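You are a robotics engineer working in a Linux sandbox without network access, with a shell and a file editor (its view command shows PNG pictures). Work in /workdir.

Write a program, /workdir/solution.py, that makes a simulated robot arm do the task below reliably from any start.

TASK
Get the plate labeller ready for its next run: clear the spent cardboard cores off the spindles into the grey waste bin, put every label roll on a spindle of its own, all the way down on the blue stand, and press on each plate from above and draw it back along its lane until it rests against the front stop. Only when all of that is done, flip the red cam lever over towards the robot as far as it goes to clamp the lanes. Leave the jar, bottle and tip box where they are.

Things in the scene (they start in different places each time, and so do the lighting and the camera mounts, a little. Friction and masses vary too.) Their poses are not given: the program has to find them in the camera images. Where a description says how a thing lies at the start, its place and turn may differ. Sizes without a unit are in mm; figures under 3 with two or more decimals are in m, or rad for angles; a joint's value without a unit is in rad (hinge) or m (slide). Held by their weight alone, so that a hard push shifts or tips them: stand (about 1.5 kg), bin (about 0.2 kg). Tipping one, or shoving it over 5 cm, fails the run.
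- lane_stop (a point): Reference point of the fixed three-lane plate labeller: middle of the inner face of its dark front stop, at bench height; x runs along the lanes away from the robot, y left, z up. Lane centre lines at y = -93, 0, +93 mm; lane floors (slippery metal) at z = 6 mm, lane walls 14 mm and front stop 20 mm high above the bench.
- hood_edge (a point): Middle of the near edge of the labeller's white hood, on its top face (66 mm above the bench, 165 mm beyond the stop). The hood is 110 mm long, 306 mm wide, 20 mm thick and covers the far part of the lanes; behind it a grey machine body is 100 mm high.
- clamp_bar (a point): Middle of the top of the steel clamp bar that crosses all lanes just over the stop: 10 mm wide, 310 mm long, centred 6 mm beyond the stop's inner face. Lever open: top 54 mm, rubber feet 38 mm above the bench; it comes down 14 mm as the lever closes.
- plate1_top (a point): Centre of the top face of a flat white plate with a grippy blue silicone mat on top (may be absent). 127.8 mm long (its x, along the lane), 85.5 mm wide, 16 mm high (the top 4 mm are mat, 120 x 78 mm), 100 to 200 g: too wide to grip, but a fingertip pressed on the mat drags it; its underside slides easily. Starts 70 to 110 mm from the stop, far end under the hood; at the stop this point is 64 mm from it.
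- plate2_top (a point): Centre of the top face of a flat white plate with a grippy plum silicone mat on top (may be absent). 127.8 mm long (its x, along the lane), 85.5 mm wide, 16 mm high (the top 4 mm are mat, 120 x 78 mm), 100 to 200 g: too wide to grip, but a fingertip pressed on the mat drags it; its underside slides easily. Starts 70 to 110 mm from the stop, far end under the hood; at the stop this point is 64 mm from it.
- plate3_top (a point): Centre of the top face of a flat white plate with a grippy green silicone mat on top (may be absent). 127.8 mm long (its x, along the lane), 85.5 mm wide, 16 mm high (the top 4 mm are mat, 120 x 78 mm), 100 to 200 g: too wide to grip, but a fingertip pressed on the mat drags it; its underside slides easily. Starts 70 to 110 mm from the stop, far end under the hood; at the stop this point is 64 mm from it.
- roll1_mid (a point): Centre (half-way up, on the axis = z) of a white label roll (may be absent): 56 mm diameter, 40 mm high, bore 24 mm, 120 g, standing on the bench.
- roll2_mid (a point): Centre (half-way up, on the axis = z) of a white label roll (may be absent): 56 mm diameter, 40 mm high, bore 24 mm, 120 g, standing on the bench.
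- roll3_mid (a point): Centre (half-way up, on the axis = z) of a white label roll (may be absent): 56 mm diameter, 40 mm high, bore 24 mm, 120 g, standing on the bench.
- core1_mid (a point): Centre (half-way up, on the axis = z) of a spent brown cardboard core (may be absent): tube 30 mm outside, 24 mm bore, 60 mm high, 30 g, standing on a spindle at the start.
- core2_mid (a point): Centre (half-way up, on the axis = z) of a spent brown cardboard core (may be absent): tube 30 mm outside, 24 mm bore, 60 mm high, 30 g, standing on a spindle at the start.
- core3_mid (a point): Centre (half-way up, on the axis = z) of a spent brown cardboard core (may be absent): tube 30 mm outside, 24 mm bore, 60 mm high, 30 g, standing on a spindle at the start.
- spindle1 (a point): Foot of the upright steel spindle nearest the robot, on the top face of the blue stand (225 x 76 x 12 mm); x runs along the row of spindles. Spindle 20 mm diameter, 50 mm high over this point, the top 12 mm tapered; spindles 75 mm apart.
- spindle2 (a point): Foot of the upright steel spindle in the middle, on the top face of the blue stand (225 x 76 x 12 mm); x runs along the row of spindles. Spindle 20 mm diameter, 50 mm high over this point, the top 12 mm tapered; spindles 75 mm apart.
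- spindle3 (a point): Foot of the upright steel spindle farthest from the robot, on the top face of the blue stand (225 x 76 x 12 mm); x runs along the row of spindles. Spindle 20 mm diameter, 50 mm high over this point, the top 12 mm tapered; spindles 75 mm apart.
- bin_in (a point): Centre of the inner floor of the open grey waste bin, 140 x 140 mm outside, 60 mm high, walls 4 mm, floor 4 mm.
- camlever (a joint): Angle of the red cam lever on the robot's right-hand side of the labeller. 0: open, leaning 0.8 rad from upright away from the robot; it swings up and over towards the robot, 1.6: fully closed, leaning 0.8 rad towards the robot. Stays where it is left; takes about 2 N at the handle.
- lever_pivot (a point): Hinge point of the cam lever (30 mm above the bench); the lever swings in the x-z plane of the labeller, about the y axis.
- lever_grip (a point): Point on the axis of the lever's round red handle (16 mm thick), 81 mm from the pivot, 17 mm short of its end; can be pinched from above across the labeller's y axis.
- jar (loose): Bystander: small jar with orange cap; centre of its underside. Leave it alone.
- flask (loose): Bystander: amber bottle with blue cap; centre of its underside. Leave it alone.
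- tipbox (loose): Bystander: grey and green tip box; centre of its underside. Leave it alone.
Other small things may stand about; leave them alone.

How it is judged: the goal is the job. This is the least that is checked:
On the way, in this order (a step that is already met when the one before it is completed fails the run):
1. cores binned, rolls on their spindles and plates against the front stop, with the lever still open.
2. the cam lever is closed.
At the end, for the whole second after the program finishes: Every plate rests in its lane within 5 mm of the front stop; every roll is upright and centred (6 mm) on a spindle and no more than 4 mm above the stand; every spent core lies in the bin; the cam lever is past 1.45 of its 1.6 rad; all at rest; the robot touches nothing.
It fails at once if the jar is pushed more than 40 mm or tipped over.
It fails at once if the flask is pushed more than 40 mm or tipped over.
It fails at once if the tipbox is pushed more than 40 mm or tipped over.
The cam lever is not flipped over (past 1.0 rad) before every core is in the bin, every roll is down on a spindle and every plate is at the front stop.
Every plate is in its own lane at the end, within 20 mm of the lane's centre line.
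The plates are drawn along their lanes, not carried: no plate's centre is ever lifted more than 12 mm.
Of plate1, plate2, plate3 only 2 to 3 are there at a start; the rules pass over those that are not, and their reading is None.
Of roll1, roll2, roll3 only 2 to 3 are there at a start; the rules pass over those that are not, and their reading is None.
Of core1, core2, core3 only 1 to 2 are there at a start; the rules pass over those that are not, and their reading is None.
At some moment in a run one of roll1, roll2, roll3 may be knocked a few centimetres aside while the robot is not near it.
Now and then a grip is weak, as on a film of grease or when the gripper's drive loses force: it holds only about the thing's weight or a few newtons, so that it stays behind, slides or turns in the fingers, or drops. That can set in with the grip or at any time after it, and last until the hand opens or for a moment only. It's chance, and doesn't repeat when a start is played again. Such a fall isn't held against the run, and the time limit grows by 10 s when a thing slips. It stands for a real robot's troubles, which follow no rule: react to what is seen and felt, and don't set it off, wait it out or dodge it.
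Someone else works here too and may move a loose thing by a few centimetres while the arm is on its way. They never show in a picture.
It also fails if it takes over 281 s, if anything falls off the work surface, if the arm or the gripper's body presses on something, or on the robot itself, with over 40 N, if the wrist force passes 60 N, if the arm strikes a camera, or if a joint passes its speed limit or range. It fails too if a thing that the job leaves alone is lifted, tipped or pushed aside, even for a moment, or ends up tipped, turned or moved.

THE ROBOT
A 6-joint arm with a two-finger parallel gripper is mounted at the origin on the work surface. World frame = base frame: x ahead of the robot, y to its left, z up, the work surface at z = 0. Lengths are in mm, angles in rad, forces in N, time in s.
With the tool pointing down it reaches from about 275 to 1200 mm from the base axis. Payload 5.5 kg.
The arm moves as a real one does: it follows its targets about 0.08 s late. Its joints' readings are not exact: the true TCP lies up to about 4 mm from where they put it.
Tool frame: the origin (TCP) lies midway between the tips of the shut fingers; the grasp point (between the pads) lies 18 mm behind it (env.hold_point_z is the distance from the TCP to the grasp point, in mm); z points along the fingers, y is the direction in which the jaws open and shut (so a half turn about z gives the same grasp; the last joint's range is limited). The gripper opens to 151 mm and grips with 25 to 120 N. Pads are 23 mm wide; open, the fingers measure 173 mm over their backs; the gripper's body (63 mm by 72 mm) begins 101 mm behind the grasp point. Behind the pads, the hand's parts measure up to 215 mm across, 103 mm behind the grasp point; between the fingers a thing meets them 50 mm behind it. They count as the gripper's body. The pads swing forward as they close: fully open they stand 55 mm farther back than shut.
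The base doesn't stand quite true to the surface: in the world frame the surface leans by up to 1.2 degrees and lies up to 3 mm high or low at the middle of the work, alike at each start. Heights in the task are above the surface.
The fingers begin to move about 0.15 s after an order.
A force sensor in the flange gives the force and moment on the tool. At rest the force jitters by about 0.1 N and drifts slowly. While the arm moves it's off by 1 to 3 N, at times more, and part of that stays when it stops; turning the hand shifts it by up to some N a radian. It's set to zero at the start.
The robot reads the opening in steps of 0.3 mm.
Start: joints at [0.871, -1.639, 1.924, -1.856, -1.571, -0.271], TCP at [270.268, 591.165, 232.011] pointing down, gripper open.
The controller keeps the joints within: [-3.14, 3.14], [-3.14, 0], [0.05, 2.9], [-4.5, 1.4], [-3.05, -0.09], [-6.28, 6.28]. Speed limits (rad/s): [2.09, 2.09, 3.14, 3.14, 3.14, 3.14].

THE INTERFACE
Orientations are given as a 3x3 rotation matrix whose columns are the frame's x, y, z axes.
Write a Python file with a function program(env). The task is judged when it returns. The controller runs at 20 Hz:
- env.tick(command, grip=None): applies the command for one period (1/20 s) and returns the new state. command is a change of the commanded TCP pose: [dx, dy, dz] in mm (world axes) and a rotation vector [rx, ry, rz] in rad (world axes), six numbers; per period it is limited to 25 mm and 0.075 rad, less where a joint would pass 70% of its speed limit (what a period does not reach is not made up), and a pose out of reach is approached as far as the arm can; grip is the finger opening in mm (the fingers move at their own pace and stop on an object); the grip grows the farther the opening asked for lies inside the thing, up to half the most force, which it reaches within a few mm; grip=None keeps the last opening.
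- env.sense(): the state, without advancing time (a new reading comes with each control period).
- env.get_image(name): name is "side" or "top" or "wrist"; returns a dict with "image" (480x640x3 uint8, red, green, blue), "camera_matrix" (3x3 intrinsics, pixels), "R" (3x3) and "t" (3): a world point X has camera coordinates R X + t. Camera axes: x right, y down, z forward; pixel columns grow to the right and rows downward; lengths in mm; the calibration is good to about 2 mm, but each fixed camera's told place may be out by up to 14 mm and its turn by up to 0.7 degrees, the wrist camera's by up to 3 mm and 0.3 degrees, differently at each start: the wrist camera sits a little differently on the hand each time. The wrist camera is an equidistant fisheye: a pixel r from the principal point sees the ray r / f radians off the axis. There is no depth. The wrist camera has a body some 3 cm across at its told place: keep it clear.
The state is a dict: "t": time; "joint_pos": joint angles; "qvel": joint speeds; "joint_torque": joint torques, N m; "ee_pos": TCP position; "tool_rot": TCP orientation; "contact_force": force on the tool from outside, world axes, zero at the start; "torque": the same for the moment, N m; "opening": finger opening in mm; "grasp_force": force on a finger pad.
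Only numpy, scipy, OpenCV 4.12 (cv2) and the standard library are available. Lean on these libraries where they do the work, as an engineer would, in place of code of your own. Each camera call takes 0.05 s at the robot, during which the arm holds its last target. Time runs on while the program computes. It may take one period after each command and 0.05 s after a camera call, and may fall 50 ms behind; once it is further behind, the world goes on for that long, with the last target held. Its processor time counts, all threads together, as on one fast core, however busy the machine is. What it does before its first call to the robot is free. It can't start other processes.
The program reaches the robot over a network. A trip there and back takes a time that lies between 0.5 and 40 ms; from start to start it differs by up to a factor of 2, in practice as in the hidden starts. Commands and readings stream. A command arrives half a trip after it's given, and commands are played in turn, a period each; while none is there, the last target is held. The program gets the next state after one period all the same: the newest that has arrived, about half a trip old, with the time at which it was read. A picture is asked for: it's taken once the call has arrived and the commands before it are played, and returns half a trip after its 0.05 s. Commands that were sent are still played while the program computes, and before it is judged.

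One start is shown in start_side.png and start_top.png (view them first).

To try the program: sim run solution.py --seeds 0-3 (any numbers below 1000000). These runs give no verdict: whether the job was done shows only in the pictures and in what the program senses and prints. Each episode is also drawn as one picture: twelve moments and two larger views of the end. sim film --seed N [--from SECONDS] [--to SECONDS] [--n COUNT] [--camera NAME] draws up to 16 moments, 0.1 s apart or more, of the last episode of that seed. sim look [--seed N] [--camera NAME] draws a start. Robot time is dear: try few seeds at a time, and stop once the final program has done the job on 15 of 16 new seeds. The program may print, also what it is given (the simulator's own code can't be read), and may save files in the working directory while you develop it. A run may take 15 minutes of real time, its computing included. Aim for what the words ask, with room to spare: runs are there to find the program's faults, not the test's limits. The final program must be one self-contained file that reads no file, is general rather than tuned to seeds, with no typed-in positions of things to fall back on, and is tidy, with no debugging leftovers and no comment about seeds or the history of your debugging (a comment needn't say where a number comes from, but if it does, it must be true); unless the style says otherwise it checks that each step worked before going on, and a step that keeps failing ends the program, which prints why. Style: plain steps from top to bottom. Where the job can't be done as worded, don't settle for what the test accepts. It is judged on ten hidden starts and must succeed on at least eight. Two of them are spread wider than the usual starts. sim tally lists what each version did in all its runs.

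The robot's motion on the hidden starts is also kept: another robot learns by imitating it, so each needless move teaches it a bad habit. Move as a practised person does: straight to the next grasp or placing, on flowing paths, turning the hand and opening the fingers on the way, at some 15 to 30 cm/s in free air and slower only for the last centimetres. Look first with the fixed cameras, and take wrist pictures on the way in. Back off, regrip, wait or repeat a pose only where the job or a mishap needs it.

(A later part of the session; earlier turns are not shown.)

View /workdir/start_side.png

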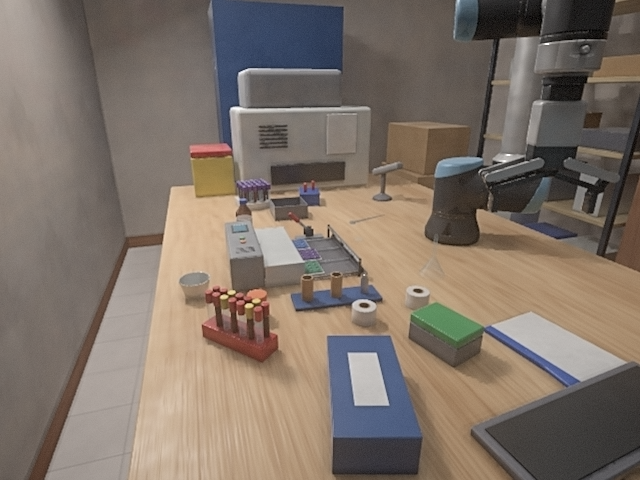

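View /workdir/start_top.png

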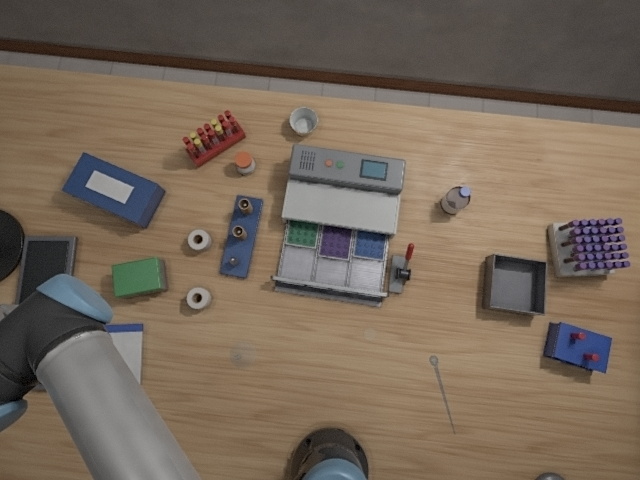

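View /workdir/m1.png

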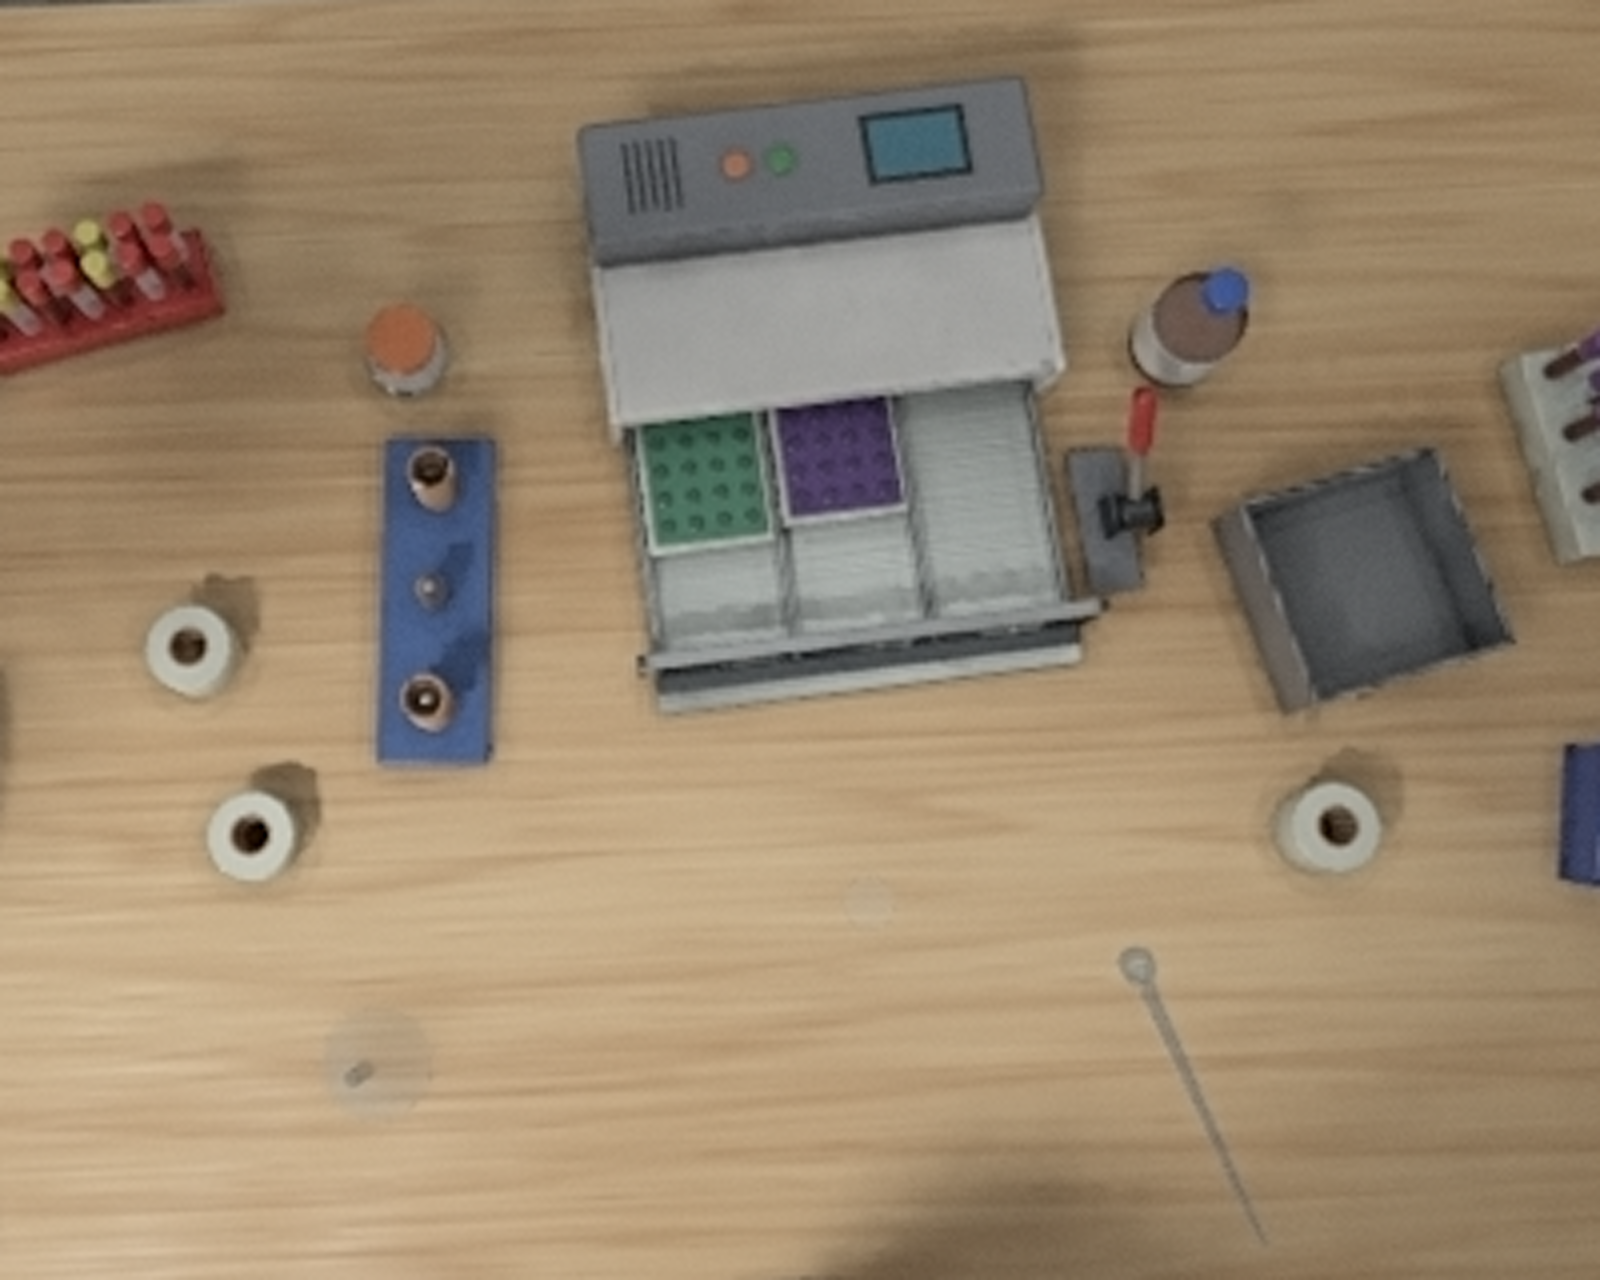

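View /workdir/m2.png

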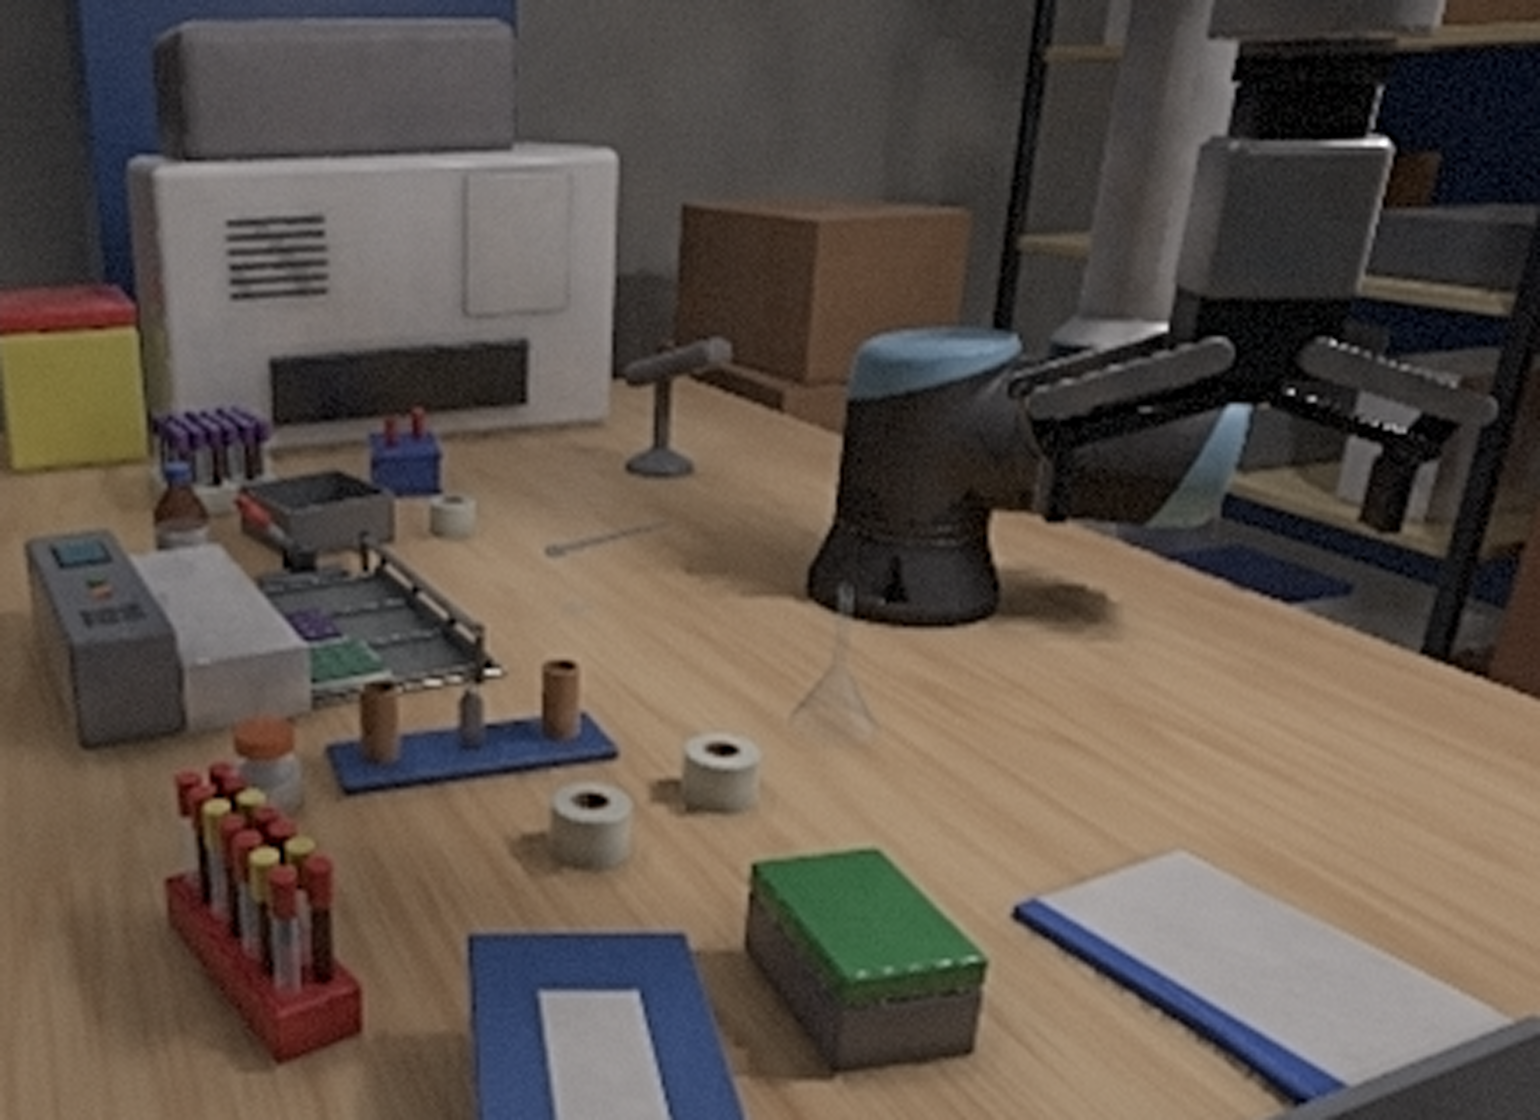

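```bash
cd /workdir; python3 -c "
import cv2,numpy as np,pickle,glob
d=pickle.load(open(sorted(glob.glob('data/start*'))[1],'rb'))
def bp(u,v,z,c=d['top']):
    K,R,t=c['camera_matrix'],c['R'],c['t'];o=-R.T@t;r=R.T@np.linalg.solve(K,[u,v,1]);return (o+r*(z-o[2])/r[2]).round(1)
for n,(u,v,z) in dict(roll1=(188,648,40),roll2=(250,835,40),roll3=(1338,827,40),core1=(425,698,72),core3=(430,468,72),hoodl=(618,427,66),hoodr=(1063,368,66),barl=(645,665,54),barr=(1105,605,54),piv=(1133,510,30),hand=(1143,420,85),bin=(1380,575,60),fun=(378,1063,0),flask=(1180,340,0),jar=(407,360,0)).items(): print(n,bp(160+(u+.5)/4-.5,100+(v+.5)/4-.5,z))
"
```

```text
roll1 [504.5 386.1  40. ]
roll2 [381.8 345.1  40. ]
roll3 [ 358.4 -348.    40. ]
core1 [461.6 226.7  72. ]
core3 [611.  220.6  72. ]
hoodl [634.3  97.5  66. ]
hoodr [ 660.6 -195.5   66. ]
barl [478.7  86.6  54. ]
barr [ 504.7 -211.1   54. ]
piv [ 570.8 -241.6   30. ]
hand [ 618.5 -238.7   85. ]
bin [ 515.5 -386.4   60. ]
fun [234.3 270.7   0. ]
flask [ 695.2 -293.8    0. ]
jar [706.3 243.9   0. ]
```

```bash
cd /workdir; cat > probe1.py <<'E'
import numpy as np, pickle, time
from scipy.spatial.transform import Rotation as Ro
def down(a):
    c,s=np.cos(a),np.sin(a); return np.array([[c,s,0],[s,-c,0],[0,0,-1.]])
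def program(env):
    s=env.sense(); P=np.array(s['ee_pos']); R=np.array(s['tool_rot']); shots=[]; log=[]
    def snap(tag,names=('wrist',)):
        for n in names:
            s0=env.sense(); c=env.get_image(n); shots.append((tag,n,c,s0,env.sense()))
    def go(p,yaw,grip=None,v=250,mid=None,hold=4):
        nonlocal P,R
        d=np.array(p,float)-P; w=Ro.from_matrix(down(yaw)@R.T).as_rotvec()
        n=int(max(np.linalg.norm(d)/v*20*1.5,np.linalg.norm(w)/.05*1.5,6))
        u=np.linspace(0,1,n+1); u=3*u*u-2*u**3
        for i,k in enumerate(np.diff(u)):
            s=env.tick(np.r_[d*k,w*k],grip); P=P+d*k; log.append((P.copy(),s))
            if mid and i==n//2: snap(mid)
        R=down(yaw)
        for i in range(hold): log.append((P.copy(),env.tick(np.zeros(6),grip)))
    snap('start',('top','side','wrist'))
    go((462,227,190),0,56,mid='mv');snap('core190')
    go((462,227,110),0,56,mid='mv2');snap('core110',('wrist','side'))
    go((504,386,130),0,85);snap('roll130')
    go((504,386,70),0,85);snap('roll70')
    go((540,225,130),0,0);snap('stand130',('wrist','side','top'))
    go((590,-55,150),.09,0);snap('lab150',('wrist','top'))
    go((590,-55,85),.09,0);snap('lab85',('wrist','side'))
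    go((600,-240,170),.09,45);snap('lever170')
    go((515,-386,160),0,30);snap('bin160',('wrist','top'))
    go((400,-350,160),1.57,0,hold=8);snap('side',('wrist','side'))
    pickle.dump((shots,log),open('/workdir/data/probe1.pkl','wb'))
E
sim run probe1.py --seeds 1; python3 -c "
import cv2,numpy as np,pickle
sh,log=pickle.load(open('data/probe1.pkl','rb'))
ims=[]
for tag,n,c,s0,s1 in sh:
    if n=='wrist':
        im=c['image'][:,:,::-1].copy();cv2.putText(im,tag,(5,20),0,.7,(0,0,255),2);ims.append(im)
        for s in (s0,s1):
          Rt=s['tool_rot'];print(tag,round(s['t'],3),s['ee_pos'].round(1),(Rt.T@(-c['R'].T@c['t']-s['ee_pos'])).round(1),s['contact_force'].round(1),s['opening'])
ims=ims[1:]
cv2.imwrite('m1.png',np.vstack([np.hstack(ims[0:3]),np.hstack(ims[3:6])]))
cv2.imwrite('m2.png',np.vstack([np.hstack(ims[6:9]),np.hstack(ims[9:12])]))
"
```

View /workdir/m1.png

View /workdir/m2.png

```text
seed 1: ran (17.17 s, 0.14 s of it while the program computed)
  peaks (forces smoothed over 0.04 s; joint_speed as a share of its limit): {'wrist_N': 4.29, 'joint_speed': 0.34}
seed 1 drawn, picture: /workdir/pics/film_3_1.png
1 run
start 0.142 [270.3 591.2 232. ] [  85.2   24.6 -223.6] [ 0. -0. -0.] 150.91199999999998
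start 0.217 [270.3 591.2 232. ] [  85.2   24.6 -223.6] [0.  0.1 0.1] 150.91199999999998
mv 1.467 [357.7 425.4 212.9] [  83.9   32.3 -222.9] [-1.7  0.4 -1.1] 55.872
mv 1.55 [366.4 408.9 211. ] [  87.1    9.4 -224.8] [-0.4 -4.3 -0.4] 55.872
core190 2.95 [462. 227. 190.] [  85.2   24.6 -223.6] [-5.8  0.2 -0.2] 55.872
core190 3.033 [462. 227. 190.] [  85.3   24.6 -223.6] [-5.7  0.4  0.1] 55.872
mv2 3.283 [462.8 227.1 168.4] [  85.2   24.6 -217.7] [-4.9  0.5  1.1] 55.872
mv2 3.358 [462.1 227.  150.9] [  85.6   24.5 -235.3] [-6.7 -0.1 -5.5] 55.872
core110 3.758 [461.7 227.  109.8] [  85.3   24.6 -223.7] [-5.4  0.3 -0.8] 55.872
core110 3.833 [461.9 227.  109.9] [  85.2   24.6 -223.5] [-5.7  0.5 -0.6] 55.872
roll130 5.058 [504. 386. 130.] [  85.2   24.6 -223.6] [-5.4 -0.4  0.2] 84.96000000000001
roll130 5.133 [504. 386. 130.] [  85.3   24.6 -223.6] [-5.2 -0.4  0. ] 84.96000000000001
roll70 5.683 [503.7 385.9  69.7] [  85.3   24.5 -223.7] [-5.9  0.   0. ] 84.96000000000001
roll70 5.758 [503.9 386.   69.9] [  85.2   24.6 -223.5] [-5.9 -0.1  0.3] 84.96000000000001
stand130 7.008 [540.1 224.9 130. ] [  85.2   24.6 -223.6] [-4.9 -0.1  0.1] 0.0
stand130 7.092 [540. 225. 130.] [  85.3   24.6 -223.6] [-4.9  0.   0. ] 0.0
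lab150 9.142 [590. -55. 150.] [  85.2   24.6 -223.6] [-4.7 -0.3 -0. ] 0.0
lab150 9.225 [590. -55. 150.] [  85.2   24.6 -223.6] [-4.6 -0.4 -0.1] -0.0
lab85 9.85 [589.6 -54.9  84.7] [  85.3   24.6 -223.7] [-5.7 -0.6  0.2] 0.0
lab85 9.925 [589.9 -55.   84.9] [  85.2   24.5 -223.5] [-5.8 -0.4  0. ] 0.0
lever170 11.4 [ 600.  -240.1  170. ] [  85.3   24.5 -223.6] [-4.7 -0.3 -0.1] 44.928000000000004
lever170 11.475 [ 600.  -240.1  170. ] [  85.3   24.6 -223.6] [-4.8 -0.5 -0.2] 44.928000000000004
bin160 12.675 [ 515.  -386.1  160. ] [  85.3   24.6 -223.6] [-5.3  0.6  0.6] 29.951999999999998
bin160 12.75 [ 515. -386.  160.] [  85.2   24.6 -223.6] [-5.7  0.5  0.4] 29.951999999999998
side 15.575 [ 400. -350.  160.] [  85.3   24.6 -223.6] [ 2.   1.9 -0.5] -0.0
side 15.65 [ 400. -350.  160.] [  85.3   24.6 -223.6] [ 2.   1.9 -0.6] -0.0
```

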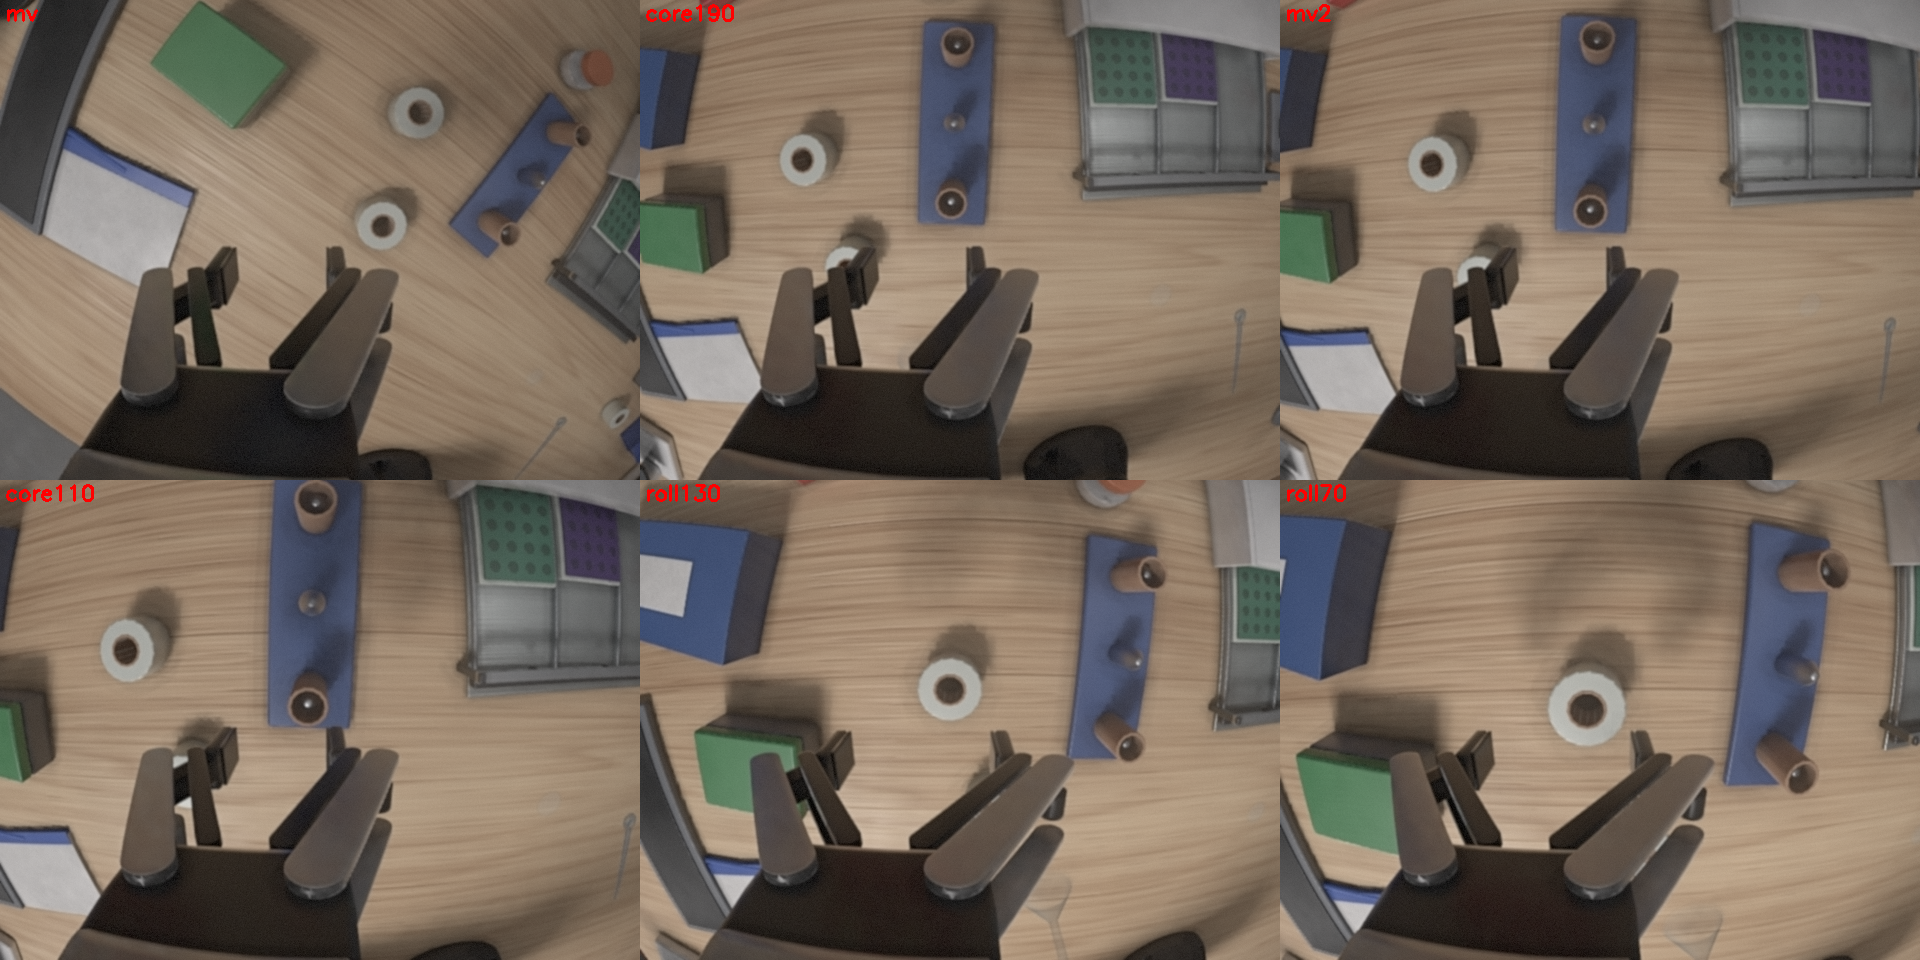

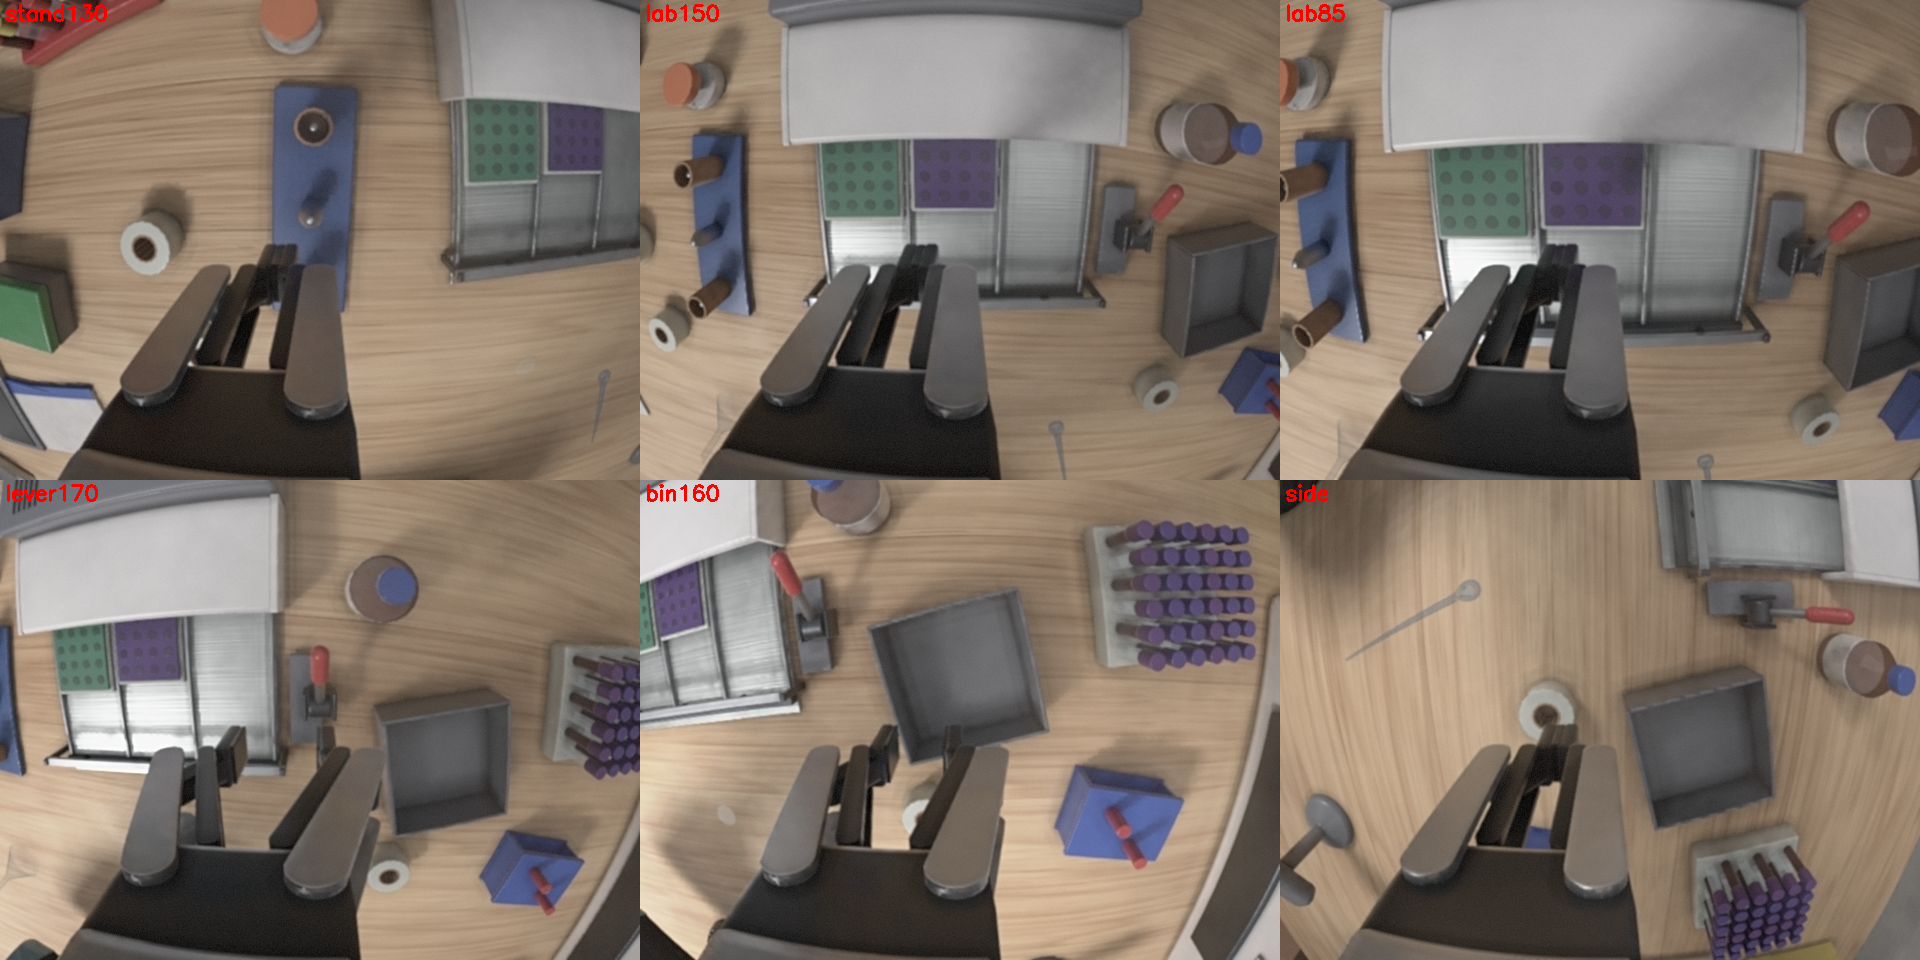

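```bash
cd /workdir; python3 -c "
import cv2,numpy as np,pickle
sh,log=pickle.load(open('data/probe1.pkl','rb'))
ims=[];tops=[]
for tag,n,c,s0,s1 in sh:
    if n=='side' and tag!='start':
        p=c['camera_matrix']@(c['R']@s0['ee_pos']+c['t']);u,v=(p[:2]/p[2]).astype(int)
        print(tag,p[2]/386)
        ims.append(cv2.resize(c['image'][max(v-100,0):max(v-100,0)+160,u-50:u+50,::-1],None,fx=5,fy=5,interpolation=cv2.INTER_CUBIC))
    if n=='top' and tag!='start': tops.append(c['image'][:,:,::-1])
cv2.imwrite('m1.png',np.hstack(ims));cv2.imwrite('m2.png',np.hstack(tops))
for P,s in log[:80]: print(round(s['t'],2),P.round(1),s['ee_pos'].round(1),s['contact_force'].round(1),round(s['opening'],1))
"
```

View /workdir/m1.png

View /workdir/m2.png

```text
core110 2.7184972160643346
stand130 2.6521794005465833
lab85 3.311060911675929
side 4.053001335586475
0.27 [270.5 590.7 232. ] [270.3 591.2 232. ] [-0.1  0.2 -0. ] 150.9
0.32 [271.2 589.4 231.8] [270.4 591.  232. ] [-0.2  0.6  0.4] 150.9
0.37 [272.3 587.2 231.6] [270.7 590.3 231.9] [-0.2  0.7 -0.2] 150.9
0.42 [273.9 584.3 231.2] [271.4 589.  231.8] [-0.6  1.7  0.4] 148.9
0.47 [275.8 580.6 230.8] [272.6 586.8 231.5] [-0.2  1.4  0.5] 143.7
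0.52 [278.2 576.1 230.3] [274.1 583.9 231.2] [-1.3  1.5  0.7] 137.7
0.57 [280.9 571.  229.7] [276.1 580.1 230.7] [0.5 1.6 1.1] 130.8
0.62 [283.9 565.2 229. ] [278.5 575.7 230.2] [-0.7  1.3 -0.3] 123.0
0.67 [287.3 558.8 228.3] [281.2 570.5 229.6] [-0.8  1.1 -1. ] 114.3
0.72 [291.  551.9 227.5] [284.2 564.8 228.9] [-0.4  0.7 -1.3] 104.8
0.77 [294.9 544.4 226.6] [287.6 558.3 228.2] [-0.1  1.5 -0.4] 94.8
0.82 [299.1 536.3 225.7] [291.3 551.4 227.4] [-0.8  1.7 -0.9] 84.7
0.87 [303.6 527.9 224.7] [295.2 543.9 226.6] [-1.1  0.9 -1. ] 76.6
0.92 [308.3 519.  223.7] [299.5 535.9 225.7] [-1.8  0.8 -0.5] 68.5
0.97 [313.2 509.7 222.6] [304.  527.4 224.7] [-0.3  0.6 -0.2] 60.5
1.02 [318.2 500.  221.5] [308.6 518.5 223.7] [-0.9 -0.6  0.6] 56.2
1.07 [323.5 490.1 220.3] [313.5 509.2 222.6] [-2.3 -0.1  0. ] 55.9
1.12 [328.9 479.8 219.2] [318.6 499.6 221.5] [-2.  -0.2 -0.4] 55.9
1.17 [334.4 469.4 218. ] [323.9 489.6 220.3] [-2.7 -0.5 -1.2] 55.9
1.22 [340.  458.7 216.7] [329.3 479.4 219.2] [-1.7  0.1 -0. ] 55.9
1.27 [345.7 447.8 215.5] [334.8 468.9 218. ] [-1.6  0.4  0.4] 55.9
1.32 [351.5 436.9 214.2] [340.4 458.3 216.7] [-1.9 -0.7  1.4] 55.9
1.37 [357.3 425.8 212.9] [346.1 447.4 215.5] [-1.2  0.3  1.4] 55.9
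1.42 [363.2 414.7 211.6] [351.9 436.4 214.2] [-1.4 -0.3 -0.2] 55.9
1.47 [369.1 403.5 210.4] [357.7 425.4 212.9] [-1.7  0.4 -1.1] 55.9
1.6 [374.9 392.4 209.1] [368.4 404.8 210.5] [-3.9  1.8 -1.1] 55.9
1.65 [380.8 381.3 207.8] [371.1 399.8 210. ] [-5.   3.6  0.1] 55.9
1.7 [386.5 370.3 206.5] [375.7 391.2 209. ] [-4.6 -0.1 -0.3] 55.9
1.75 [392.2 359.5 205.3] [381.2 380.8 207.8] [-3.9  0.1 -0.8] 55.9
1.8 [397.9 348.8 204. ] [386.8 370.1 206.5] [-4.3  0.5  1.2] 55.9
1.85 [403.4 338.3 202.8] [392.5 359.3 205.3] [-2.7 -0.   2.4] 55.9
1.9 [408.8 328.1 201.7] [398.1 348.6 204. ] [-2.9 -0.4  1. ] 55.9
1.95 [414.  318.1 200.5] [403.6 338.1 202.9] [-2.5  0.1 -0.8] 55.9
2.0 [419.1 308.5 199.4] [409.  327.9 201.7] [-3.8 -0.4 -0.4] 55.9
2.05 [424.  299.2 198.3] [414.2 318.  200.5] [-3.9 -0.6  0.1] 55.9
2.1 [428.7 290.3 197.3] [419.3 308.3 199.4] [-4.2 -0.4 -0.2] 55.9
2.15 [433.1 281.8 196.3] [424.2 299.1 198.3] [-4.   1.  -0.6] 55.9
2.2 [437.4 273.8 195.4] [428.8 290.2 197.3] [-3.4  0.  -1.3] 55.9
2.25 [441.3 266.3 194.5] [433.3 281.8 196.3] [-2.9  0.3 -0.7] 55.9
2.3 [445.  259.3 193.7] [437.4 273.8 195.4] [-3.7 -0.2  0.2] 55.9
2.35 [448.3 253.  193. ] [441.4 266.3 194.5] [-4.3 -0.1  0.3] 55.9
2.4 [451.4 247.2 192.3] [445.  259.4 193.7] [-4.5 -1.2  1. ] 55.9
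2.45 [454.1 242.  191.7] [448.4 253.  193. ] [-4.9 -1.4  0. ] 55.9
2.5 [456.4 237.6 191.2] [451.4 247.2 192.3] [-4.7  0.  -0.2] 55.9
2.55 [458.4 233.9 190.8] [454.  242.2 191.7] [-4.9 -0.2 -0.4] 55.9
2.6 [459.9 230.9 190.5] [456.4 237.8 191.2] [-5.5  0.1 -0.1] 55.9
2.65 [461.1 228.8 190.2] [458.3 234.1 190.8] [-4.9 -0.4  0.7] 55.9
2.7 [461.8 227.4 190.1] [459.8 231.2 190.5] [-5.3 -0.8  0.4] 55.9
2.75 [462. 227. 190.] [460.9 229.  190.2] [-5.  -0.8  0.2] 55.9
2.8 [462. 227. 190.] [461.6 227.8 190.1] [-5.4 -0.1  0.1] 55.9
2.85 [462. 227. 190.] [461.9 227.2 190. ] [-5.2 -0.1  0.1] 55.9
2.9 [462. 227. 190.] [462. 227. 190.] [-5.8  0.2 -0.1] 55.9
2.95 [462. 227. 190.] [462. 227. 190.] [-5.8  0.2 -0.2] 55.9
3.08 [462.  227.  187.3] [462. 227. 190.] [-5.9  0.   0.4] 55.9
3.13 [462.  227.  179.9] [462.2 227.  189.1] [-6.2  0.2  2.3] 55.9
3.18 [462.  227.  169.3] [462.5 227.1 185.6] [-5.6 -0.1  2.7] 55.9
3.23 [462.  227.  156.6] [462.7 227.1 178.6] [-4.8  0.1  1.4] 55.9
3.28 [462.  227.  143.4] [462.8 227.1 168.4] [-4.9  0.5  1.1] 55.9
3.41 [462.  227.  130.7] [461.2 226.9 144.7] [-6.1 -0.7 -0.7] 55.9
3.46 [462.  227.  120.1] [462.1 227.  139.4] [-5.1 -0.3  4.6] 55.9
3.51 [462.  227.  112.7] [462.6 227.1 130.5] [-6.2  0.4  1. ] 55.9
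3.56 [462. 227. 110.] [462.2 227.  121. ] [-5.9 -0.3 -2.3] 55.9
3.61 [462. 227. 110.] [461.6 226.9 114.1] [-5.4  0.1 -3.7] 55.9
3.66 [462. 227. 110.] [461.4 226.9 110.9] [-6.  -0.1 -2.2] 55.9
3.71 [462. 227. 110.] [461.5 226.9 109.9] [-5.4  0.1 -1.1] 55.9
3.76 [462. 227. 110.] [461.7 227.  109.8] [-5.4  0.3 -0.8] 55.9
3.96 [462.3 228.3 110.2] [462. 227. 110.] [-5.9  0.1 -0.3] 55.9
4.01 [463.3 231.9 110.6] [462.1 227.5 110. ] [-6.3 -0.6 -0.7] 55.9
4.06 [464.8 237.6 111.3] [462.5 229.3 110.2] [-5.6 -1.3 -0.5] 55.9
4.11 [466.8 245.2 112.3] [463.5 233.  110.7] [-5.1 -1.5 -0.5] 58.5
4.16 [469.2 254.2 113.4] [465.  238.7 111.4] [-5.6 -1.6  0.4] 66.2
4.21 [471.9 264.6 114.7] [467.  246.1 112.4] [-5.3 -2.  -0.5] 74.3
4.26 [474.9 275.8 116.1] [469.5 255.  113.6] [-5.4 -2.5  0.5] 82.4
4.31 [478.1 287.8 117.7] [472.2 265.2 114.9] [-4.2 -1.4 -0.9] 85.0
4.36 [481.3 300.2 119.2] [475.2 276.4 116.3] [-4.2 -1.2  1. ] 85.0
4.41 [484.7 312.8 120.8] [478.4 288.3 117.8] [-6.  -0.2  1.5] 85.0
4.46 [487.9 325.2 122.3] [481.6 300.6 119.4] [-5.6 -0.3  0.5] 85.0
4.51 [491.1 337.2 123.9] [484.9 313.  121. ] [-5.6  0.5  0.1] 85.0
4.56 [494.1 348.4 125.3] [488.1 325.3 122.5] [-4.6 -0.1  0.9] 85.0
4.61 [496.8 358.8 126.6] [491.3 337.2 124. ] [-4.5 -0.   1.1] 85.0
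```

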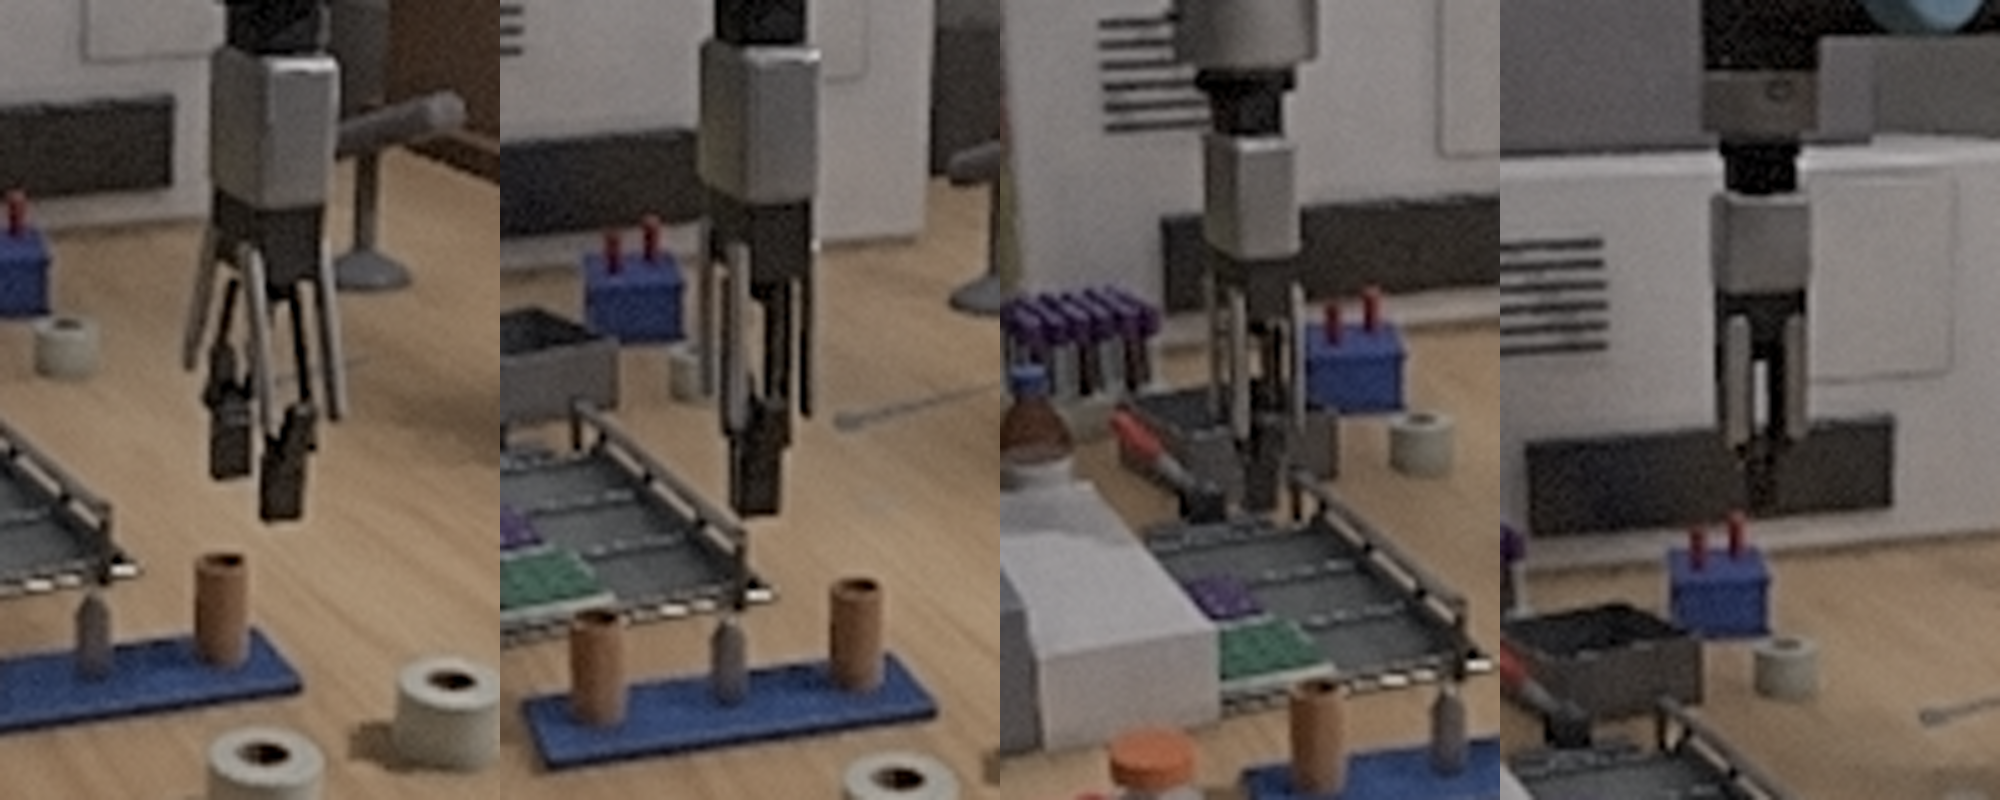

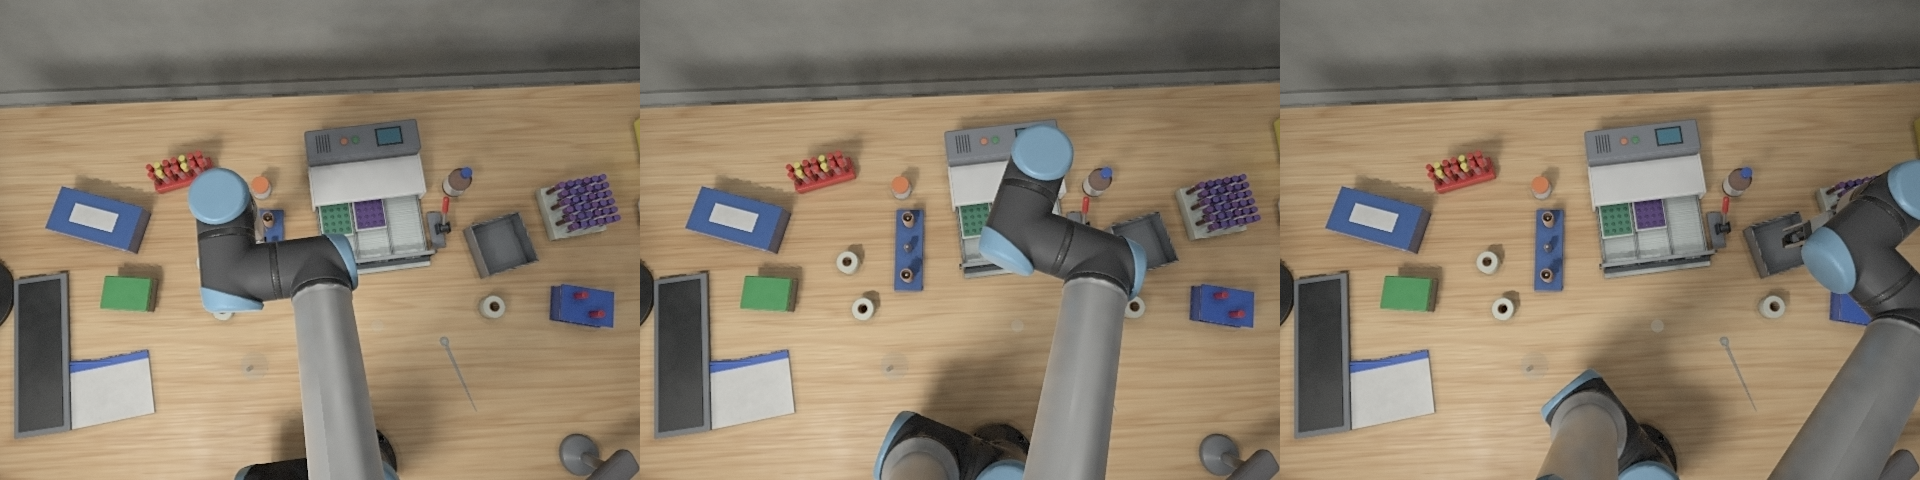

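```bash
cd /workdir; cat > vis0.py <<'E'
import numpy as np, cv2, pickle
from scipy.optimize import least_squares
class V:
    def __init__(s,c,fish):
        s.im=c['image'];s.K=c['camera_matrix'];s.R=c['R'];s.t=c['t'];s.fish=fish;s.eye=-s.R.T@s.t
    def project(s,X):
        P=np.asarray(X)@s.R.T+s.t
        if s.fish:
            r=np.hypot(P[...,0],P[...,1])+1e-9;k=np.arctan2(r,P[...,2])/r
        else:k=1/P[...,2]
        return P[...,:2]*k[...,None]*s.K[0,0]+s.K[:2,2]
    def rect(s,c,half,res,z,yaw=0):
        a=np.arange(half,-half,-res);X,Y=np.meshgrid(a,a,indexing='ij')
        co,si=np.cos(yaw),np.sin(yaw)
        P=np.stack([c[0]+co*X-si*Y,c[1]+si*X+co*Y,0*X+z],-1)
        return cv2.remap(s.im,s.project(P).astype('f4'),None,cv2.INTER_CUBIC)
sh,log=pickle.load(open('data/probe1.pkl','rb'))
W={t:V(c,True) for t,n,c,_,_ in sh if n=='wrist'}
S={t:s for t,n,c,s,_ in sh if n=='wrist'}
E
python3 -c "
from vis0 import *
a=[cv2.resize(W[t].im[y:y+160,x:x+160],None,fx=4,fy=4,interpolation=cv2.INTER_CUBIC) for t,x,y in [('core110',200,170),('roll70',220,150),('stand130',220,150),('lab85',200,180),('lever170',230,140),('start',380,240)]]
cv2.imwrite('m1.png',np.vstack([np.hstack(a[:3]),np.hstack(a[3:])])[:,:,::-1])
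"
```

View /workdir/m1.png

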